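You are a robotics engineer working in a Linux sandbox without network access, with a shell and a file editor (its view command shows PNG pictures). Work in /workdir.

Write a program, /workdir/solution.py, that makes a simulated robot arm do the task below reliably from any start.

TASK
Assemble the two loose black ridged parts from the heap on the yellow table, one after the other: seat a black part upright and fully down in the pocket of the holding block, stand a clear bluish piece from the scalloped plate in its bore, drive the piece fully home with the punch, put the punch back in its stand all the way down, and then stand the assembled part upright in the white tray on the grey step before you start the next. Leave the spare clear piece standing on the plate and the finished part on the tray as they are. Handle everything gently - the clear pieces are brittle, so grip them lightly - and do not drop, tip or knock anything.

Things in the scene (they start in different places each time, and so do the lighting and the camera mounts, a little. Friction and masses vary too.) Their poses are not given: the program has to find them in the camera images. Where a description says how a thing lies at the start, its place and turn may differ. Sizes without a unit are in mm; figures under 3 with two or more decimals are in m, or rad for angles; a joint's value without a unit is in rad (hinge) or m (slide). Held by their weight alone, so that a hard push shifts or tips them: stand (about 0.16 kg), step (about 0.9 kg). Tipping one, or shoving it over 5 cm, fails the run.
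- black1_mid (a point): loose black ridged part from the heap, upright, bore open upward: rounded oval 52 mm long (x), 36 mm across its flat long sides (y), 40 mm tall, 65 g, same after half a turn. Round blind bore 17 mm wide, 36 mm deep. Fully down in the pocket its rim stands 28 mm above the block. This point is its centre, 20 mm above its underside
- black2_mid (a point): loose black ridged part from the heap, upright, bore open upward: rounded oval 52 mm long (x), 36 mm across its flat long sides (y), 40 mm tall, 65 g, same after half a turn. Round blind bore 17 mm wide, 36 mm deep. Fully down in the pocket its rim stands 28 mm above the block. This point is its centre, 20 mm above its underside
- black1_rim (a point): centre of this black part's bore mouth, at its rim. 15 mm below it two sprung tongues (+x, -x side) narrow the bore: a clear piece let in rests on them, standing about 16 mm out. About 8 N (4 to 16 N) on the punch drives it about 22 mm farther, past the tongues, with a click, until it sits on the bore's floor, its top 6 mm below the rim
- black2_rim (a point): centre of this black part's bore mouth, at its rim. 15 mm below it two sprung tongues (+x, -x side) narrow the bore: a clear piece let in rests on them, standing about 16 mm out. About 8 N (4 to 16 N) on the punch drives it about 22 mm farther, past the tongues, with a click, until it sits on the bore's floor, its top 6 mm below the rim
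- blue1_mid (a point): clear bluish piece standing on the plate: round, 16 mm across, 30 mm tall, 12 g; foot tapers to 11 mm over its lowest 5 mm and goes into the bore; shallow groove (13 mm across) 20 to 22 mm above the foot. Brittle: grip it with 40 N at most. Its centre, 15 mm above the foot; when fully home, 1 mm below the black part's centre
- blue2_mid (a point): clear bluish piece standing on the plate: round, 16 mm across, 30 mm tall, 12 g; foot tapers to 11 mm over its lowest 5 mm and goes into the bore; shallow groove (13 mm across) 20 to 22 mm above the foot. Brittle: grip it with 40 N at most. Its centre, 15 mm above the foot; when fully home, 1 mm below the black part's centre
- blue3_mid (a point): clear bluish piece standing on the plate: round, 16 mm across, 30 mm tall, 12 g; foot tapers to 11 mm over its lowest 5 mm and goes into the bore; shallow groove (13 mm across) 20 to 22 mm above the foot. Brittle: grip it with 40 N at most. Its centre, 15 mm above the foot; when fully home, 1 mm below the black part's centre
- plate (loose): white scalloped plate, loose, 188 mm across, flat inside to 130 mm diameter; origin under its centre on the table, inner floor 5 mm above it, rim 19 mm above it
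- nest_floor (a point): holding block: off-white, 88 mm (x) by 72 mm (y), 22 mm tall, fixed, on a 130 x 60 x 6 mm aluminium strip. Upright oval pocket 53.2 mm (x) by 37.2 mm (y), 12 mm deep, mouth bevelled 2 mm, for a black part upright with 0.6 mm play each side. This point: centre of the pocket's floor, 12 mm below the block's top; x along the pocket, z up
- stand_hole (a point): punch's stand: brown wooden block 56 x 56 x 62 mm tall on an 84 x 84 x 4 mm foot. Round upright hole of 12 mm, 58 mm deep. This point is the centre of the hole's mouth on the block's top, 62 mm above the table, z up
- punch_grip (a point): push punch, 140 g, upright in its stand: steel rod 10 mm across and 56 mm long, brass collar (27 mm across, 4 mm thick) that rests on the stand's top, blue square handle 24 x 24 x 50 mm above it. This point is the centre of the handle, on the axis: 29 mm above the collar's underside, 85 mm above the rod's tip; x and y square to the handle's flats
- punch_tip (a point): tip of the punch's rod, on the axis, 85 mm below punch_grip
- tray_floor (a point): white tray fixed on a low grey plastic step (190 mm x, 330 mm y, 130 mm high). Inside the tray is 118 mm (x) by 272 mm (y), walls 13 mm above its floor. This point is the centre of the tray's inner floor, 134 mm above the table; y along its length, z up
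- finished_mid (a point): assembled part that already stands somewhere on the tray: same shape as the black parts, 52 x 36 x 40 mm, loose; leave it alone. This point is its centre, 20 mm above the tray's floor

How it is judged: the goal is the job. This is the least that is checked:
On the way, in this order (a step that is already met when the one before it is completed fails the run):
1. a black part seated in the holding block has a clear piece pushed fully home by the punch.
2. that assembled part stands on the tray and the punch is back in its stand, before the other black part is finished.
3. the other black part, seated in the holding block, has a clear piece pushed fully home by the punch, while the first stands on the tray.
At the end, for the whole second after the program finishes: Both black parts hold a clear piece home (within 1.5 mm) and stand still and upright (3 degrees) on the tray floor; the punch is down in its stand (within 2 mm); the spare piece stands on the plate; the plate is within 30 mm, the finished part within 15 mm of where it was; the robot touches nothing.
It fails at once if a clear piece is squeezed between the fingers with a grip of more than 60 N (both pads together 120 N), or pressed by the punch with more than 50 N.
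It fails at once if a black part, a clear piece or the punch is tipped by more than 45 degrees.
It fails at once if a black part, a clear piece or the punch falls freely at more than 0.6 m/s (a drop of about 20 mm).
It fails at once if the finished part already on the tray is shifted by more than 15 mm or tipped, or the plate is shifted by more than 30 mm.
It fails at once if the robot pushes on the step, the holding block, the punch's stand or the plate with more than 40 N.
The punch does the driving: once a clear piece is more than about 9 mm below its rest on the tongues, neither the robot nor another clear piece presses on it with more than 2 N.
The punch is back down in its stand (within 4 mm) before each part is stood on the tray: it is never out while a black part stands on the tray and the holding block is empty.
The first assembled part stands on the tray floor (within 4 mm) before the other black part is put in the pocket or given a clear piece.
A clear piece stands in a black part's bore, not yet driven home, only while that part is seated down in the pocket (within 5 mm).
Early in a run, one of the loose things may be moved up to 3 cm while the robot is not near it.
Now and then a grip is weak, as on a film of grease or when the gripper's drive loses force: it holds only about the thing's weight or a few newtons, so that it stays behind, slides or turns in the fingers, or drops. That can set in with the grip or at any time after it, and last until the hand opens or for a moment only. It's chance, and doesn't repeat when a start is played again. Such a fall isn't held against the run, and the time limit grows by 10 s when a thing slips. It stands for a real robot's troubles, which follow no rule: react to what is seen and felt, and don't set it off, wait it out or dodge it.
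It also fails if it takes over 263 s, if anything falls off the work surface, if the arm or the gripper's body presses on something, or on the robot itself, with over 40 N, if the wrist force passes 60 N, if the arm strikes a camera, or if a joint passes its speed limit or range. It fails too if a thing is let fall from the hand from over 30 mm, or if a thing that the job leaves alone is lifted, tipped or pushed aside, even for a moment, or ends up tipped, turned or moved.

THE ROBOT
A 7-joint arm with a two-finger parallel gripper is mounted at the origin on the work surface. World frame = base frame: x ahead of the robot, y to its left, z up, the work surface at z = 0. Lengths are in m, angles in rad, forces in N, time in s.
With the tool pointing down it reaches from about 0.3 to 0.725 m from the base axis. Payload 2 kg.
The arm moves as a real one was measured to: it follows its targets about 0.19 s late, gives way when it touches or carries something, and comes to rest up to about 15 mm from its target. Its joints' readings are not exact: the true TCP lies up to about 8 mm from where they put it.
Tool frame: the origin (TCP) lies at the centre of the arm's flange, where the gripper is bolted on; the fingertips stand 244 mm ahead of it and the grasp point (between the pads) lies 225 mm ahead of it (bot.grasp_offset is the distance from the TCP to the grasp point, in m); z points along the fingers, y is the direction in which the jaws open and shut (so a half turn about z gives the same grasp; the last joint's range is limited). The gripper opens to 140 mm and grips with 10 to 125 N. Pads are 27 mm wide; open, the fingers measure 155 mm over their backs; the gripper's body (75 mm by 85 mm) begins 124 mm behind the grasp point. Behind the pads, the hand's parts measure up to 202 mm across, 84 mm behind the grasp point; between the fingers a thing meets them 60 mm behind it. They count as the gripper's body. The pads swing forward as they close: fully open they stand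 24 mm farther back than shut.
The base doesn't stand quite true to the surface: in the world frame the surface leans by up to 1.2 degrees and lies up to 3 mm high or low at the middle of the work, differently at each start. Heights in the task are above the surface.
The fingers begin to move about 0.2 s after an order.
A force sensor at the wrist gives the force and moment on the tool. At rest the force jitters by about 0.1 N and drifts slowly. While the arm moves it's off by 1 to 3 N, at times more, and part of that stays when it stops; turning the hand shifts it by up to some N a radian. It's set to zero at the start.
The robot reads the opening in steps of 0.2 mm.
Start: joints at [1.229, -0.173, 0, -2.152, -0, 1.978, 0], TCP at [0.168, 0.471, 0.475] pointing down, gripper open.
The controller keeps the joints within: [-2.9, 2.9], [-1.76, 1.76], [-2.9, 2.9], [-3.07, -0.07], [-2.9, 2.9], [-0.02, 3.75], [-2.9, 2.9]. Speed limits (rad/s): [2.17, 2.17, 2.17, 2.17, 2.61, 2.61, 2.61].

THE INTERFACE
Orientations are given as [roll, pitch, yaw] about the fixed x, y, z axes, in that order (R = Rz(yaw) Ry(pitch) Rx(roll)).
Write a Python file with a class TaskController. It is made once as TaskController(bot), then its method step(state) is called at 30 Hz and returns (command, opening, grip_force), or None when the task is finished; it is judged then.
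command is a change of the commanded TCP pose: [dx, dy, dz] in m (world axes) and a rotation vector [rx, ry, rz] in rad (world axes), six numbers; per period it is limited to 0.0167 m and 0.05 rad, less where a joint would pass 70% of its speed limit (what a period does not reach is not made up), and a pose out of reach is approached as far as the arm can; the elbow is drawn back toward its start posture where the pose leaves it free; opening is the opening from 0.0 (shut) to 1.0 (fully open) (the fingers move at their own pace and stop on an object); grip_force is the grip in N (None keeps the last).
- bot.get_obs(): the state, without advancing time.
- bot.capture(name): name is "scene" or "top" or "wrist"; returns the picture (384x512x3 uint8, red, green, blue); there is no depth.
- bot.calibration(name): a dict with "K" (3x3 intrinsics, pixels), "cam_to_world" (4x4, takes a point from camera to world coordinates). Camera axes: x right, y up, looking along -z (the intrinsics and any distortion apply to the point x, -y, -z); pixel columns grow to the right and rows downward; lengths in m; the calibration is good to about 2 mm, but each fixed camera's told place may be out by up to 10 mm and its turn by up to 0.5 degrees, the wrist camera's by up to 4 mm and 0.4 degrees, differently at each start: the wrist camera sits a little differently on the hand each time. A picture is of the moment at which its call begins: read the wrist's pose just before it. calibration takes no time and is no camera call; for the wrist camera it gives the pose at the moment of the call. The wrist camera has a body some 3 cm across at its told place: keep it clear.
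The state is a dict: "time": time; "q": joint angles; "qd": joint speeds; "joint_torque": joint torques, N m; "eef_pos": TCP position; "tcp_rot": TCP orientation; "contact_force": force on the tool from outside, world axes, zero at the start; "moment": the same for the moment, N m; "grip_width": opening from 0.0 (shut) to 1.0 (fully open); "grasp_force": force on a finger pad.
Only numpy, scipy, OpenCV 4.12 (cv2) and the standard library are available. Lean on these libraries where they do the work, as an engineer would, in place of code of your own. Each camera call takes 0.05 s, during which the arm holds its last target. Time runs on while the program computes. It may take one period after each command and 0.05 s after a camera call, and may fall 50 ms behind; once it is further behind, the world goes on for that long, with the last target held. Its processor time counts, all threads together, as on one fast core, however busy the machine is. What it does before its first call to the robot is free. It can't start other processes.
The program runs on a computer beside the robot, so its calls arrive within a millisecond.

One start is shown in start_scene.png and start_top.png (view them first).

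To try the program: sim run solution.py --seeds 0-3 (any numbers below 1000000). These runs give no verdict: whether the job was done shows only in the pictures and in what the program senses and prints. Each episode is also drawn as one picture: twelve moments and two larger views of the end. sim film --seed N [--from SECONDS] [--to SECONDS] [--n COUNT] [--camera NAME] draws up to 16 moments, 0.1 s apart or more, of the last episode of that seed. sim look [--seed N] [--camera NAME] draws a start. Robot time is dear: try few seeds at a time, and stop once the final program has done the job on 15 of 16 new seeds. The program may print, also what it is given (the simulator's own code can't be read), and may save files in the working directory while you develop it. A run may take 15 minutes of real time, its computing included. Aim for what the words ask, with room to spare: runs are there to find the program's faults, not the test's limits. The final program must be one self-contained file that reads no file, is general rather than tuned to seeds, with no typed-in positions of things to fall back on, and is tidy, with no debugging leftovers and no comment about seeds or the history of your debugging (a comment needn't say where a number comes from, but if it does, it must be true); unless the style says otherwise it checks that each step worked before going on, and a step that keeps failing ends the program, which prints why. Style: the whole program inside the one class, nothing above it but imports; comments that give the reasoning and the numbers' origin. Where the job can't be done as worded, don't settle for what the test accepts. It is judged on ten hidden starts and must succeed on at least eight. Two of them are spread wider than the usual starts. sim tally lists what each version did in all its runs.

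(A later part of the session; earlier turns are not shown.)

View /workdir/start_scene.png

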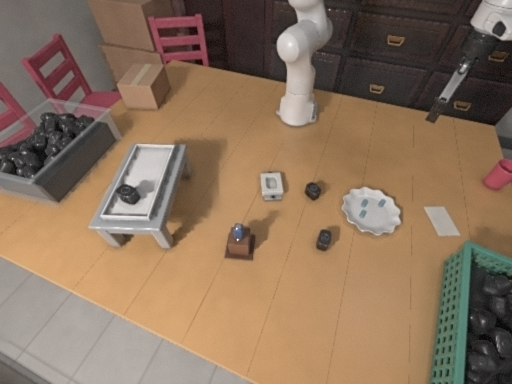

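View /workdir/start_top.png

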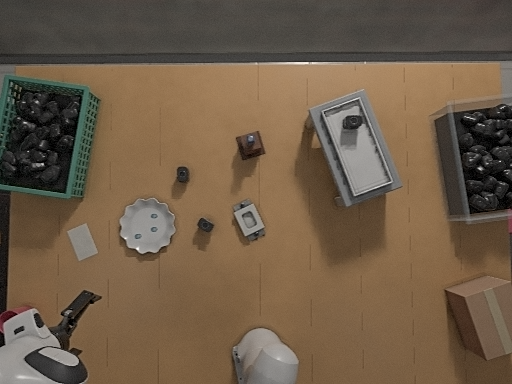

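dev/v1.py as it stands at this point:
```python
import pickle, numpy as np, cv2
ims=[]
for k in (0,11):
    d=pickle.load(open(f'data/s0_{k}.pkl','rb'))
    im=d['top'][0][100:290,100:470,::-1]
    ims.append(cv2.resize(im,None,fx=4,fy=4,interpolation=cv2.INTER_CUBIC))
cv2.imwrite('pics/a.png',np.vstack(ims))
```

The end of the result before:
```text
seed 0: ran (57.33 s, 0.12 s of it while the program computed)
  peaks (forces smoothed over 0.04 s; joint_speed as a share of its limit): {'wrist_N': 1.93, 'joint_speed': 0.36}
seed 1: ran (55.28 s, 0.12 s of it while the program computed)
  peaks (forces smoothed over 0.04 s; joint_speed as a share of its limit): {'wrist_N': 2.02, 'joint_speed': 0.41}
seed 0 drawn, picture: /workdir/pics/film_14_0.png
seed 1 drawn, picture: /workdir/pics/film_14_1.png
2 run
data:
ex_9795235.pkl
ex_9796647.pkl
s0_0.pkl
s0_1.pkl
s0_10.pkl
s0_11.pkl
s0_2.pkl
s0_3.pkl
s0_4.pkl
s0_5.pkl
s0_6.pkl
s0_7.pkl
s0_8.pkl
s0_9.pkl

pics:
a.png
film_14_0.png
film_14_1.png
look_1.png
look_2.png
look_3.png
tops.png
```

```bash
cd /workdir; cat > dev/v3.py <<'E'
import pickle, numpy as np, cv2,sys,glob
for j,f in enumerate(sorted(glob.glob('data/ex_*'))):
    log,shots=pickle.load(open(f,'rb'))
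    ims=[]
    for tag,st,c,im in shots:
        if tag in('top','nest_d'): continue
        im=im[...,::-1].copy(); cv2.putText(im,tag,(5,15),0,.5,(0,255,0)); ims.append(im)
    ims=[ims[i] for i in (2,4,5)]+ims[6:15-3]+ims[15:]
    while len(ims)%3: ims.append(ims[0]*0)
    cv2.imwrite(f'pics/a{j}.png',np.vstack([np.hstack(ims[i:i+3]) for i in range(0,len(ims),3)]))
    for tag,st,c,im in shots:
        l=min(log,key=lambda l:abs(l[0]['time']-st['time']))
        from scipy.spatial.transform import Rotation as R
        print(tag,'%.1f'%st['time'],((st['eef_pos']-l[1])*1e3).round(1),np.degrees((R.from_euler('xyz',st['tcp_rot'])*R.from_quat(l[2]).inv()).as_rotvec()).round(2),st['contact_force'].round(2),round(st['grip_width'],3))
E
python3 dev/v3.py; python3 -c "import matplotlib"
```

View /workdir/pics/a0.png

View /workdir/pics/film_14_0.png

```text
top 0.0 [0. 0. 0.] [-0.  0.  0.] [0. 0. 0.] 1.0
open1.00 1.0 [-0.  0.  0.] [0. 0. 0.] [-0.07  0.14  0.05] 1.0
open0.70 1.8 [-0. -0. -0.] [-0.  0.  0.] [-0.01 -0.07 -0.05] 0.701
open0.40 2.7 [ 0. -0. -0.] [-0.  0. -0.] [-0.    0.03 -0.04] 0.4
open0.25 3.5 [-0. -0. -0.] [-0.  0.  0.] [-0.09  0.11  0.01] 0.25
open0.11 4.4 [-0. -0. -0.] [-0.  0. -0.] [-0.07 -0.02  0.13] 0.11
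open0.00 5.2 [-0. -0. -0.] [-0.09  0.03  0.  ] [-0.15  0.14  0.12] 0.0
plate_hi 8.4 [-3.9 -5.4 -0. ] [-0.36  0.84  0.4 ] [-2.97 -0.05  0.38] 0.4
plate_lo 9.9 [ 0.1 -1.4 -4.6] [-1.29  0.43  0.36] [-3.43  0.07  0.19] 0.4
black_hi 12.5 [ 2.3  2.5 -1.3] [ 0.07  0.38 -0.9 ] [-3.22  0.11  0.47] 0.4
black_lo 14.0 [-1.3 -0.4 -3.8] [-1.35  0.54 -0.51] [-3.14  0.26  0.31] 0.4
nest_hi 17.2 [-4.8  0.8 -1.7] [-0.81 -0.87 -0.52] [-3.32 -0.07  0.25] 0.4
nest_lo 18.9 [-0.9  1.  -4.1] [-0.91  1.08 -0.59] [-2.85  0.19  0.32] 0.4
nest_y 22.1 [-0.9  1.3 -4.8] [ 0.46  1.12 -1.06] [0.71 0.52 0.14] 0.4
nest_y 27.8 [-0.8  0.1 -3.9] [-0.61  1.01  0.53] [-4.11  3.87  0.23] 0.4
nest_y 31.0 [-0.9  1.2 -4.8] [ 0.24  1.11 -1.05] [-2.88  0.19  0.05] 0.4
nest_d 32.5 [-6.4  0.4  1. ] [ 0.26  0.21 -0.98] [-3.5   0.16 -0.02] 0.4
nest_d 34.7 [ 4.   0.4 -3.5] [ 0.    1.16 -0.88] [-3.09 -0.1   0.38] 0.4
nest_d 36.1 [-5.1  0.1 -0. ] [-0.05  0.61 -0.86] [-3.39  0.03  0.05] 0.4
nest_d 37.6 [-5.4 -1.   0. ] [-0.06  0.59  0.24] [-2.96 -0.14  0.06] 0.4
nest_d 39.9 [-5.   3.3  0. ] [-0.39  0.6  -0.66] [-3.14  0.2   0.03] 0.4
nest_d 41.3 [-5.  -2.7 -0. ] [-0.33  0.59 -0.05] [-2.99  0.08  0.27] 0.4
nest_d 42.8 [-0.5 -2.6 -6.1] [-0.32 -0.21 -0.05] [-3.36 -0.17  0.14] 0.4
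nest_d 45.0 [-1.1 -2.6  2.7] [-0.33  0.9  -0.05] [-3.02 -0.13  0.01] 0.4
nest_d 46.5 [-0.6 -2.6 -5.6] [-0.32  0.45 -0.05] [-3.79 -0.14  0.16] 0.4
stand_hi 49.3 [-4.   1.2 -1. ] [-1.17 -0.49 -0.79] [-3.19 -0.1   0.36] 0.4
stand_lo 50.5 [-0.4  1.6 -4.8] [-0.91  1.15 -0.65] [-3.34 -0.21  0.58] 0.4
step_hi 53.9 [-0.2  2.9 -2.8] [-0.17  1.3  -0.65] [-3.18 -0.21  0.22] 0.4
top 0.0 [0. 0. 0.] [ 0. -0.  0.] [0. 0. 0.] 1.0
open1.00 1.0 [-0.  0. -0.] [ 0. -0.  0.] [ 0.1   0.09 -0.08] 1.0
open0.70 1.8 [-0. -0. -0.] [-0.  0.  0.] [ 0.08 -0.02  0.18] 0.701
open0.40 2.7 [-0. -0. -0.] [-0.  0. -0.] [ 0.07  0.17 -0.17] 0.4
open0.25 3.5 [ 0. -0. -0.] [-0.  0.  0.] [ 0.29  0.06 -0.29] 0.25
open0.11 4.4 [-0. -0. -0.] [-0.  0.  0.] [ 0.23  0.08 -0.02] 0.11
open0.00 5.2 [-0. -0. -0.] [-0.09  0.03  0.  ] [ 0.06  0.2  -0.21] 0.0
plate_hi 8.4 [-3.8 -4.7 -0.6] [-0.88 -0.11  0.61] [ 3.18 -3.63  0.11] 0.4
plate_lo 10.0 [ 0.2 -1.3 -5.4] [-1.46  0.32  0.57] [ 3.34 -3.77  0.04] 0.4
black_hi 13.4 [ 2.2  1.6 -0.4] [-0.33  1.2  -0.84] [ 3.27 -3.6  -0.13] 0.4
black_lo 14.9 [-1.5  0.4 -3.6] [-1.07  0.87 -0.51] [ 3.51 -3.68 -0.24] 0.4
nest_hi 17.9 [-4.5  2.1 -1.7] [-0.99 -0.71 -0.53] [ 3.21 -3.49 -0.42] 0.4
nest_lo 19.5 [-0.8  1.5 -3.8] [-0.63  1.24 -0.58] [ 3.6  -3.75 -0.09] 0.4
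nest_y 22.7 [-0.8  1.8 -4.5] [ 0.74  1.01 -1.09] [-1.06  0.05  0.27] 0.4
nest_y 28.4 [-1.   0.4 -3.9] [-0.47  1.18  0.61] [ 0.09 -8.12 -0.01] 0.4
nest_y 31.6 [-0.8  1.7 -4.4] [ 0.55  1.01 -1.06] [ 3.33 -3.64 -0.21] 0.4
nest_d 33.1 [-6.4  1.   1.1] [ 0.39  0.16 -1.  ] [ 3.29 -3.45  0.28] 0.4
nest_d 35.3 [ 3.8 -0.1 -3.3] [ 0.46  1.1  -0.96] [ 3.56 -3.55  0.04] 0.4
nest_d 36.8 [-5.   1.4 -0.1] [ 0.33  0.57 -0.73] [ 3.27 -3.26 -0.04] 0.4
nest_d 38.2 [-3.  -0.4 -0.1] [0.32 0.58 0.37] [ 3.37 -3.75  0.2 ] 0.4
nest_d 40.5 [-5.5  5.1  1.4] [ 0.02  0.43 -0.76] [ 3.55 -3.22 -0.33] 0.4
nest_d 41.9 [-4.4 -1.5  1.3] [ 0.08  0.42 -0.18] [ 3.42 -3.52 -0.18] 0.4
nest_d 43.4 [-1.1 -2.2 -6. ] [-0.05 -0.19 -0.18] [ 3.19 -3.64 -0.11] 0.4
nest_d 45.6 [-1.7 -2.   2.8] [ 0.17  0.87 -0.18] [ 3.26 -3.41 -0.17] 0.4
nest_d 47.1 [-1.3 -2.1 -5.5] [ 0.08  0.43 -0.18] [ 3.39 -3.2   0.17] 0.4
stand_hi 50.1 [-4.7 -1.8 -1.4] [ 0.4  -0.8   0.28] [ 3.43 -3.7   0.09] 0.4
stand_lo 51.4 [-0.6 -1.1 -3.9] [0.36 1.16 0.28] [ 3.31 -3.48 -0.16] 0.4
step_hi 56.0 [-2.6  4.5 -2.8] [-0.69 -0.35 -0.55] [ 3.06 -3.47 -0.  ] 0.4
Traceback (most recent call last):
  File "<string>", line 1, in <module>
    import matplotlib
ModuleNotFoundError: No module named 'matplotlib'
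```

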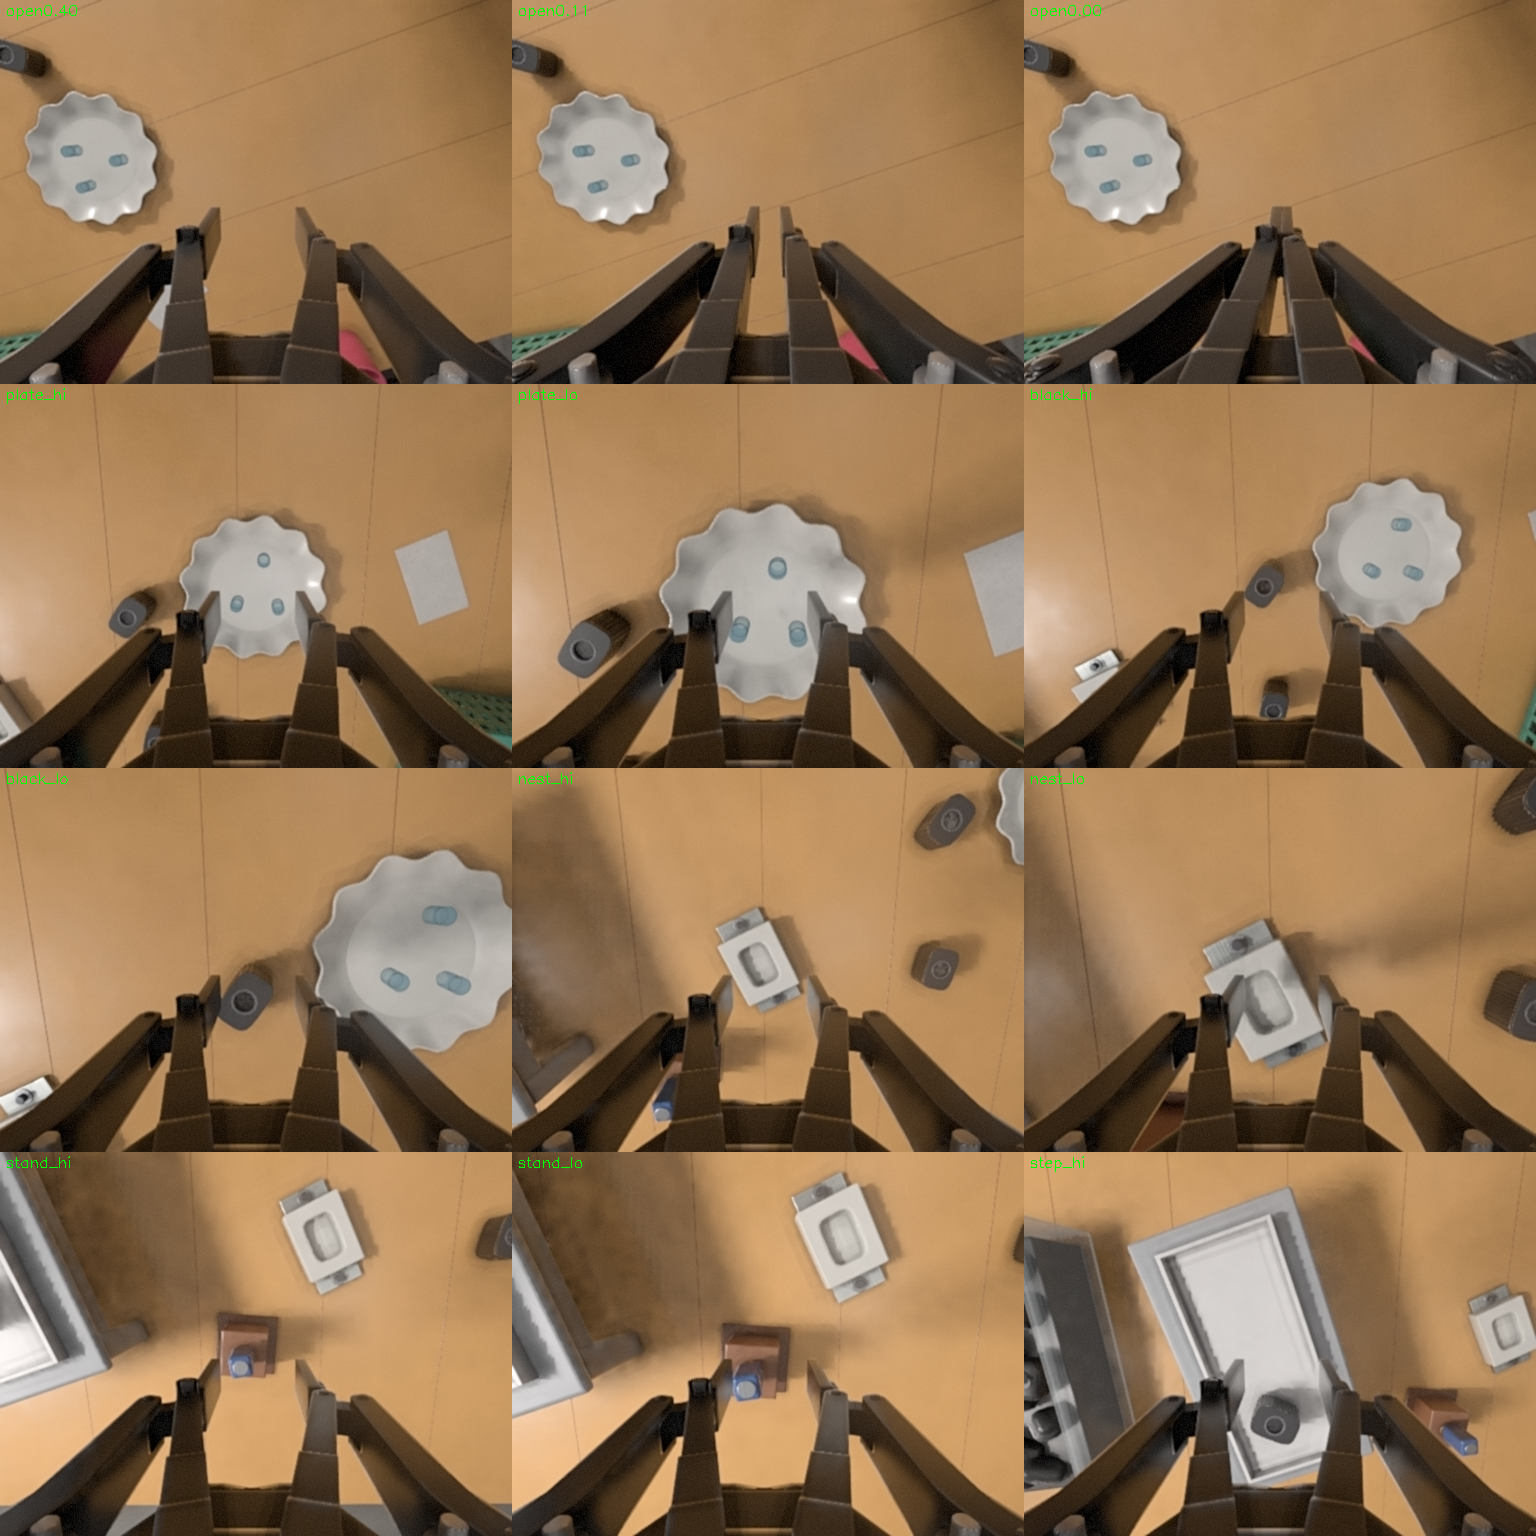

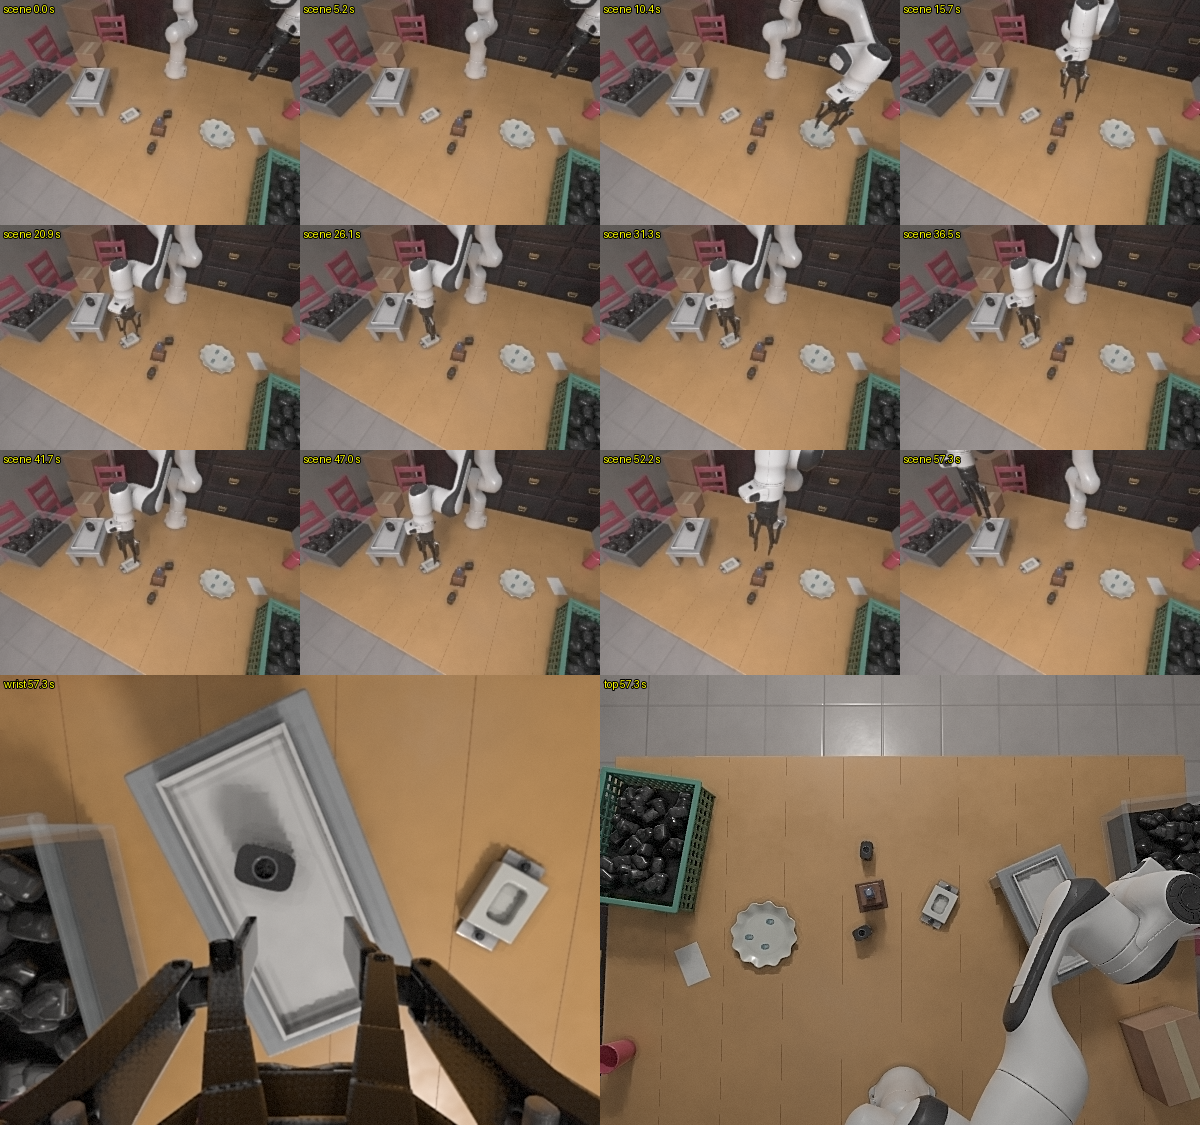

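```bash
cd /workdir; cat > dev/kin.py <<'E'
import numpy as np, cv2
from scipy.spatial.transform import Rotation as Rot
A=[0,0,0,.0825,-.0825,0,.088];D=[.333,0,.316,0,.384,0,.107];AL=np.array([0,-1,1,1,-1,1,1])*np.pi/2
def fk(q):
    T=np.eye(4);zs=[];ps=[]
    for i in range(7):
        c,s,ca,sa=np.cos(q[i]),np.sin(q[i]),np.cos(AL[i]),np.sin(AL[i])
        T=T@np.array([[c,-s,0,A[i]],[s*ca,c*ca,-sa,-sa*D[i]],[s*sa,c*sa,ca,ca*D[i]],[0,0,0,1]])
        zs.append(T[:3,2]);ps.append(T[:3,3])
    zs=np.array(zs);ps=np.array(ps)
    return T,np.vstack([np.cross(zs,T[:3,3]-ps).T,zs.T])
def plot(series,fn,W=1500,H=170):
    # series: list of (label,t,[ys])
    out=[]
    cols=[(255,0,0),(0,150,0),(0,0,255),(0,0,0),(200,0,200),(0,180,180),(180,180,0)]
    for lab,t,ys in series:
        im=np.full((H,W,3),255,np.uint8);ys=np.atleast_2d(ys);lo,hi=np.nanmin(ys),np.nanmax(ys)+1e-9
        X=lambda t_:(t_-t[0])/(t[-1]-t[0])*(W-60)+55
        Y=lambda y:H-8-(y-lo)/(hi-lo)*(H-20)
        stp=10**np.floor(np.log10(t[-1]-t[0])-.5)
        for tt in np.arange(np.ceil(t[0]/stp)*stp,t[-1],stp):
            cv2.line(im,(int(X(tt)),0),(int(X(tt)),H),(230,230,230)); cv2.putText(im,'%g'%round(tt,2),(int(X(tt)),H-1),0,.3,(90,90,90))
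        if lo<0<hi: cv2.line(im,(55,int(Y(0))),(W,int(Y(0))),(180,180,180))
        for y,c in zip(ys,cols): cv2.polylines(im,[np.c_[X(t),Y(y)].astype(np.int32)],False,c,1,cv2.LINE_AA)
        cv2.putText(im,'%.3g'%hi,(0,14),0,.4,(0,0,0));cv2.putText(im,'%.3g'%lo,(0,H-6),0,.4,(0,0,0));cv2.putText(im,lab,(0,H//2),0,.45,(0,0,200));im[-1]=0
        out.append(im)
    cv2.imwrite(fn,np.vstack(out))
E
cat > dev/dyn.py <<'E'
import pickle,glob,sys
sys.path.insert(0,'dev')
from kin import *
log,shots=pickle.load(open(sorted(glob.glob('data/ex_*'))[0],'rb'))
t=np.array([l[0]['time'] for l in log]);q=np.array([l[0]['q'] for l in log]);qd=np.array([l[0]['qd'] for l in log]);tau=np.array([l[0]['joint_torque'] for l in log])
T,J=fk(q[500]);print(T[:3,3]-log[500][0]['eef_pos'],(Rot.from_matrix(T[:3,:3])*Rot.from_euler('xyz',log[500][0]['tcp_rot']).inv()).as_rotvec())
q0=np.array([1.229,-0.173,0,-2.152,0,1.978,0]);qc=q[0].copy();QC=[]
for st,p,R,o in log:
    for it in range(3):
        T,J=fk(qc);e=np.r_[p-T[:3,3],(Rot.from_quat(R)*Rot.from_matrix(T[:3,:3]).inv()).as_rotvec()]
        Ji=np.linalg.pinv(J);qc=qc+Ji@e+(np.eye(7)-Ji@J)@(q0-qc)*(.05 if it==0 else 0)
    QC.append(qc)
QC=np.array(QC)
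plot([('e%d'%(i+1),t,[(QC-q)[:,i]*1e3,qd[:,i]*190]) for i in range(7)]+[('q3',t,[QC[:,2],q[:,2]])],'pics/a.png')
m=t>31
plot([('q%d'%(i+1),t[m],[(QC[m,i]-q[m,i][0])*1e3,(q[m,i]-q[m,i][0])*1e3]) for i in range(7)],'pics/b.png')
m=(t>31)&(t<47)
plot([('q%d'%(i+1),t[m],[(QC[m,i]-q[m,i][0])*1e3,(q[m,i]-q[m,i][0])*1e3]) for i in range(7)],'pics/b.png')
print(np.unique(np.diff(t).round(3)),q[5:25].std(0),qd[5:25].std(0),tau[5:25].std(0))
ims=[]
for tag,st,c,im in shots:
    if tag in('plate_lo','black_lo','nest_lo','stand_lo','open0.11','open0.00'): ims.append(cv2.resize(im[160:280,190:320,::-1],None,fx=4,fy=4,interpolation=cv2.INTER_CUBIC))
cv2.imwrite('pics/c.png',np.vstack([np.hstack(ims[:3]),np.hstack(ims[3:])]))
E
python3 dev/dyn.py
```

View /workdir/pics/a.png

View /workdir/pics/b.png

View /workdir/pics/c.png

```text
[ 5.14065572e-07 -4.67580198e-07 -3.39928979e-05] [-1.93929887e-15 -1.77483896e-16 -1.41813644e-16]
[0.033 0.083 0.2  ] [4.87411415e-06 2.76133620e-06 2.68405429e-06 3.66233884e-06
 4.05782471e-06 4.70891452e-06 4.47573275e-06] [0.00150871 0.00143405 0.00131624 0.00172164 0.00126749 0.00155044
 0.00127825] [0.06746494 0.07070698 0.05150314 0.05760726 0.04486455 0.05679194
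 0.05154683]
```

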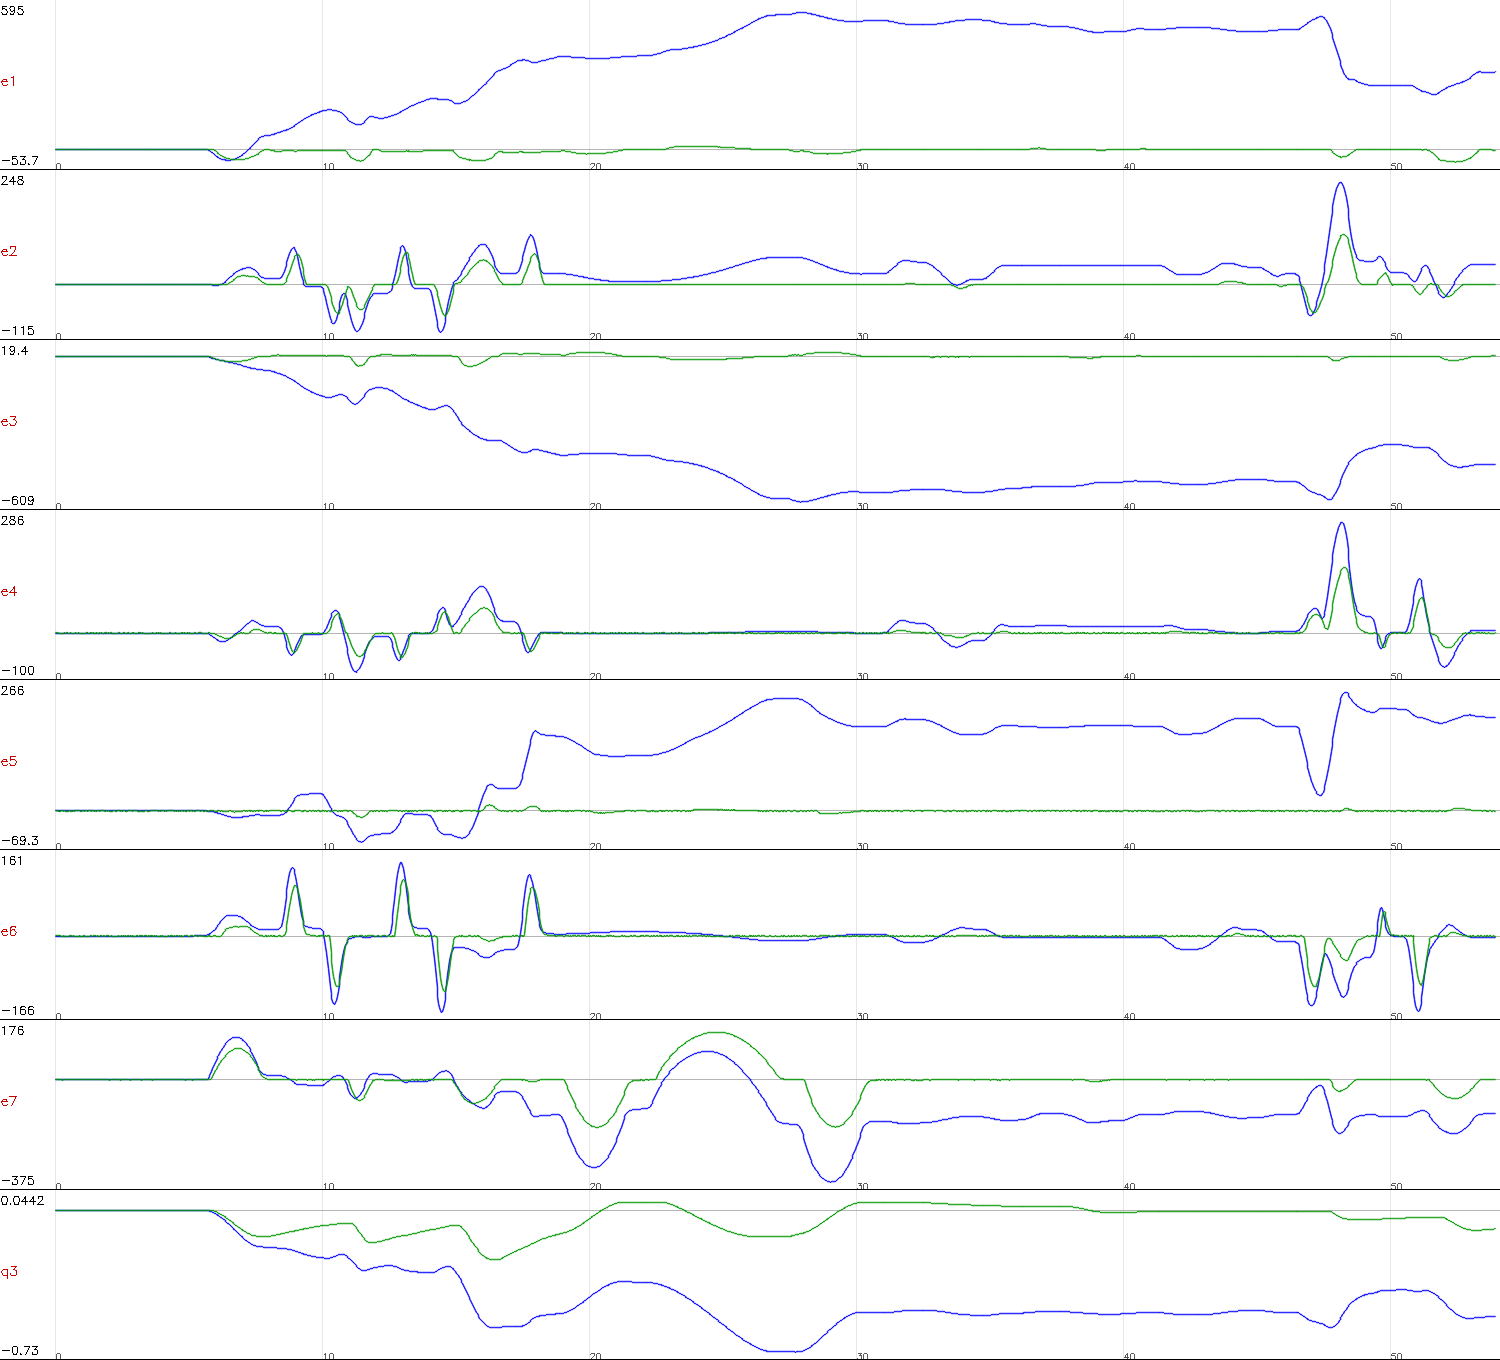

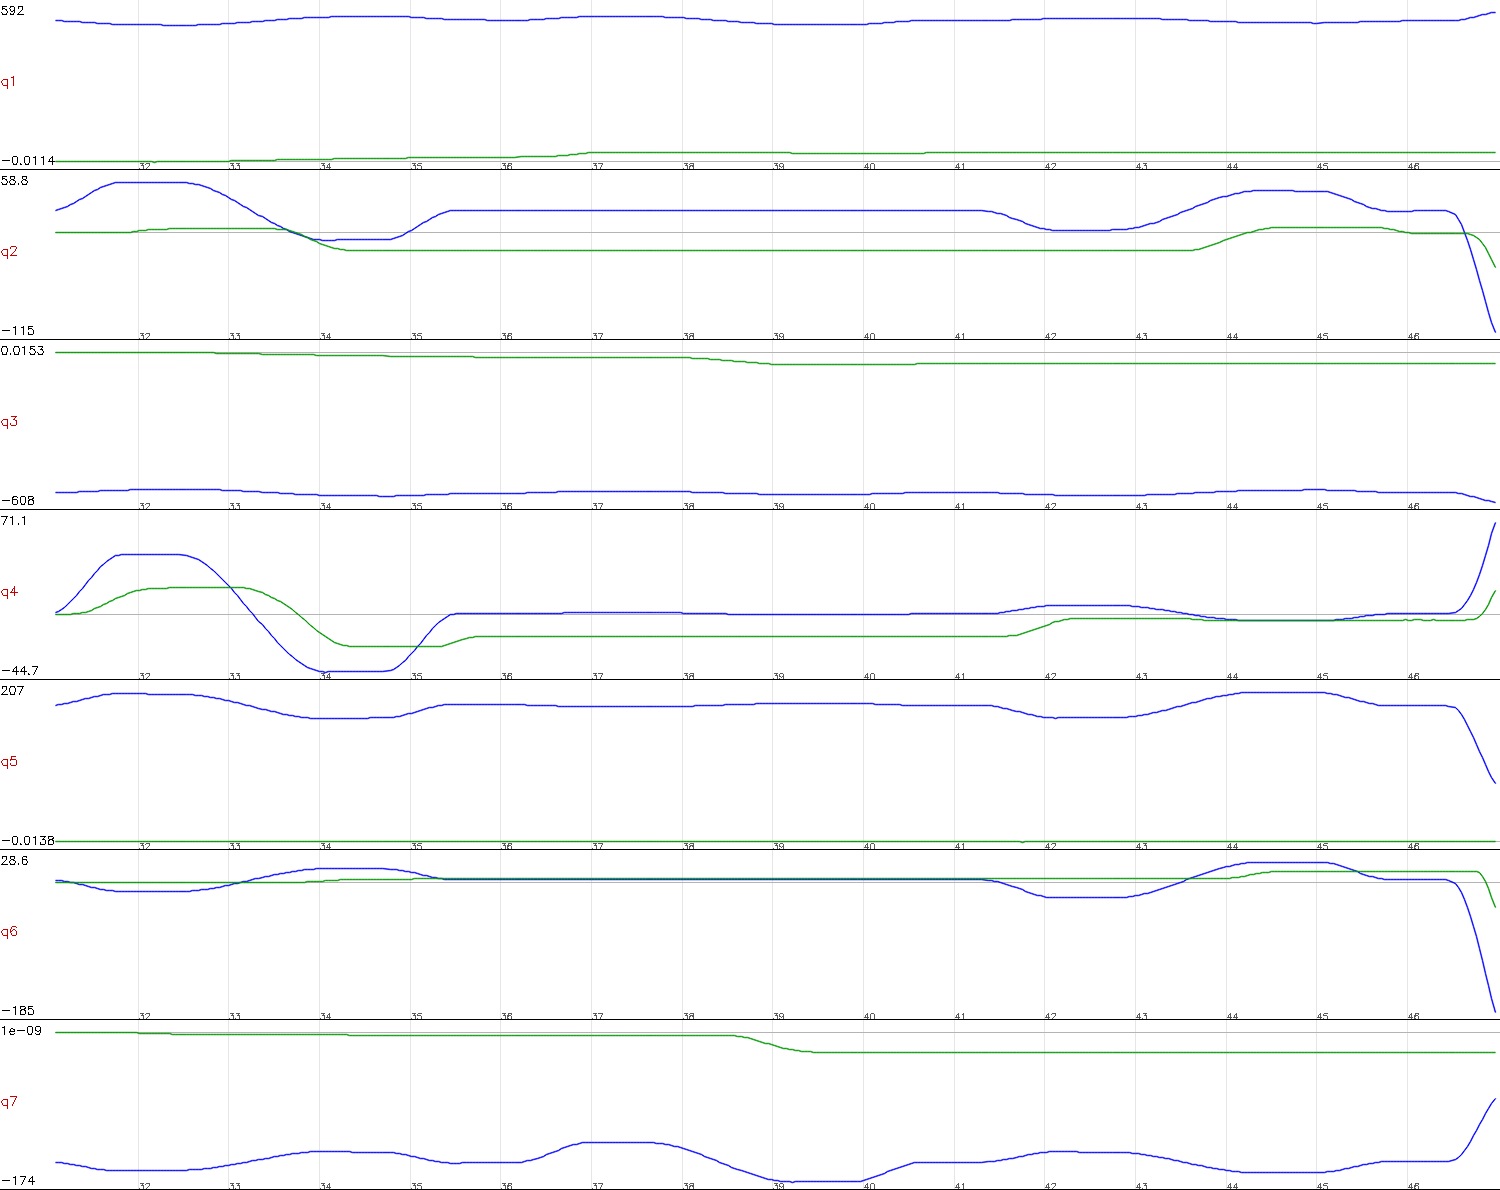

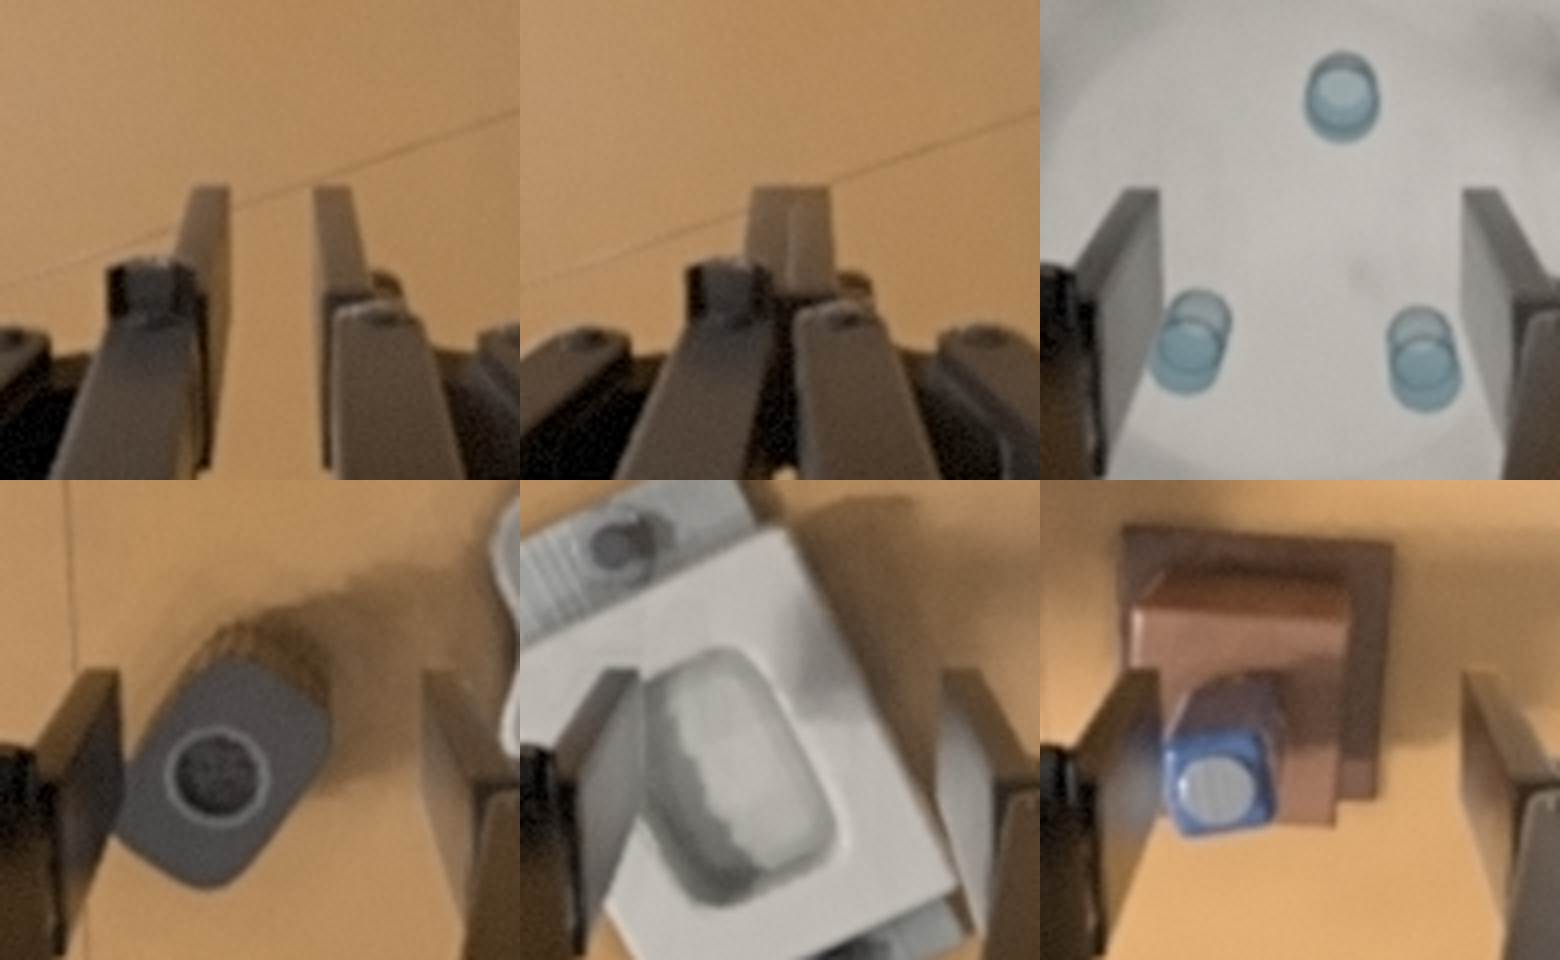

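```bash
cd /workdir; cat > dev/dyn2.py <<'E'
import pickle,glob,sys
sys.path.insert(0,'dev')
from kin import *
np.set_printoptions(precision=3,suppress=True,linewidth=150)
log,shots=pickle.load(open(sorted(glob.glob('data/ex_*'))[0],'rb'))
t=np.array([l[0]['time'] for l in log]);q=np.array([l[0]['q'] for l in log]);qd=np.array([l[0]['qd'] for l in log]);tau=np.array([l[0]['joint_torque'] for l in log])
q0=np.array([1.229,-0.173,0,-2.152,0,1.978,0]);qc=q[0].copy();QC=[]
for st,p,R,o in log:
    for it in range(3):
        T,J=fk(qc);e=np.r_[p-T[:3,3],(Rot.from_quat(R)*Rot.from_matrix(T[:3,:3]).inv()).as_rotvec()]
        Ji=np.linalg.pinv(J);g=np.zeros(7);g[2]=-qc[2];qc=qc+Ji@e+(np.eye(7)-Ji@J)@g*(.05 if it==0 else 0)
    QC.append(qc)
QC=np.array(QC)
plot([('e%d'%(i+1),t,[(QC-q)[:,i]*1e3,qd[:,i]*190]) for i in range(7)]+[('q3',t,[QC[:,2],q[:,2]])],'pics/a.png')
m=(t>31)&(t<46.5)
plot([('q%d'%(i+1),t[m],[(QC[m,i]-q[m,i][0])*1e3,(q[m,i]-q[m,i][0])*1e3,(tau[m,i]-tau[m,i][0])*10]) for i in range(7)],'pics/b.png')
E
python3 dev/dyn2.py
```

View /workdir/pics/a.png

View /workdir/pics/b.png

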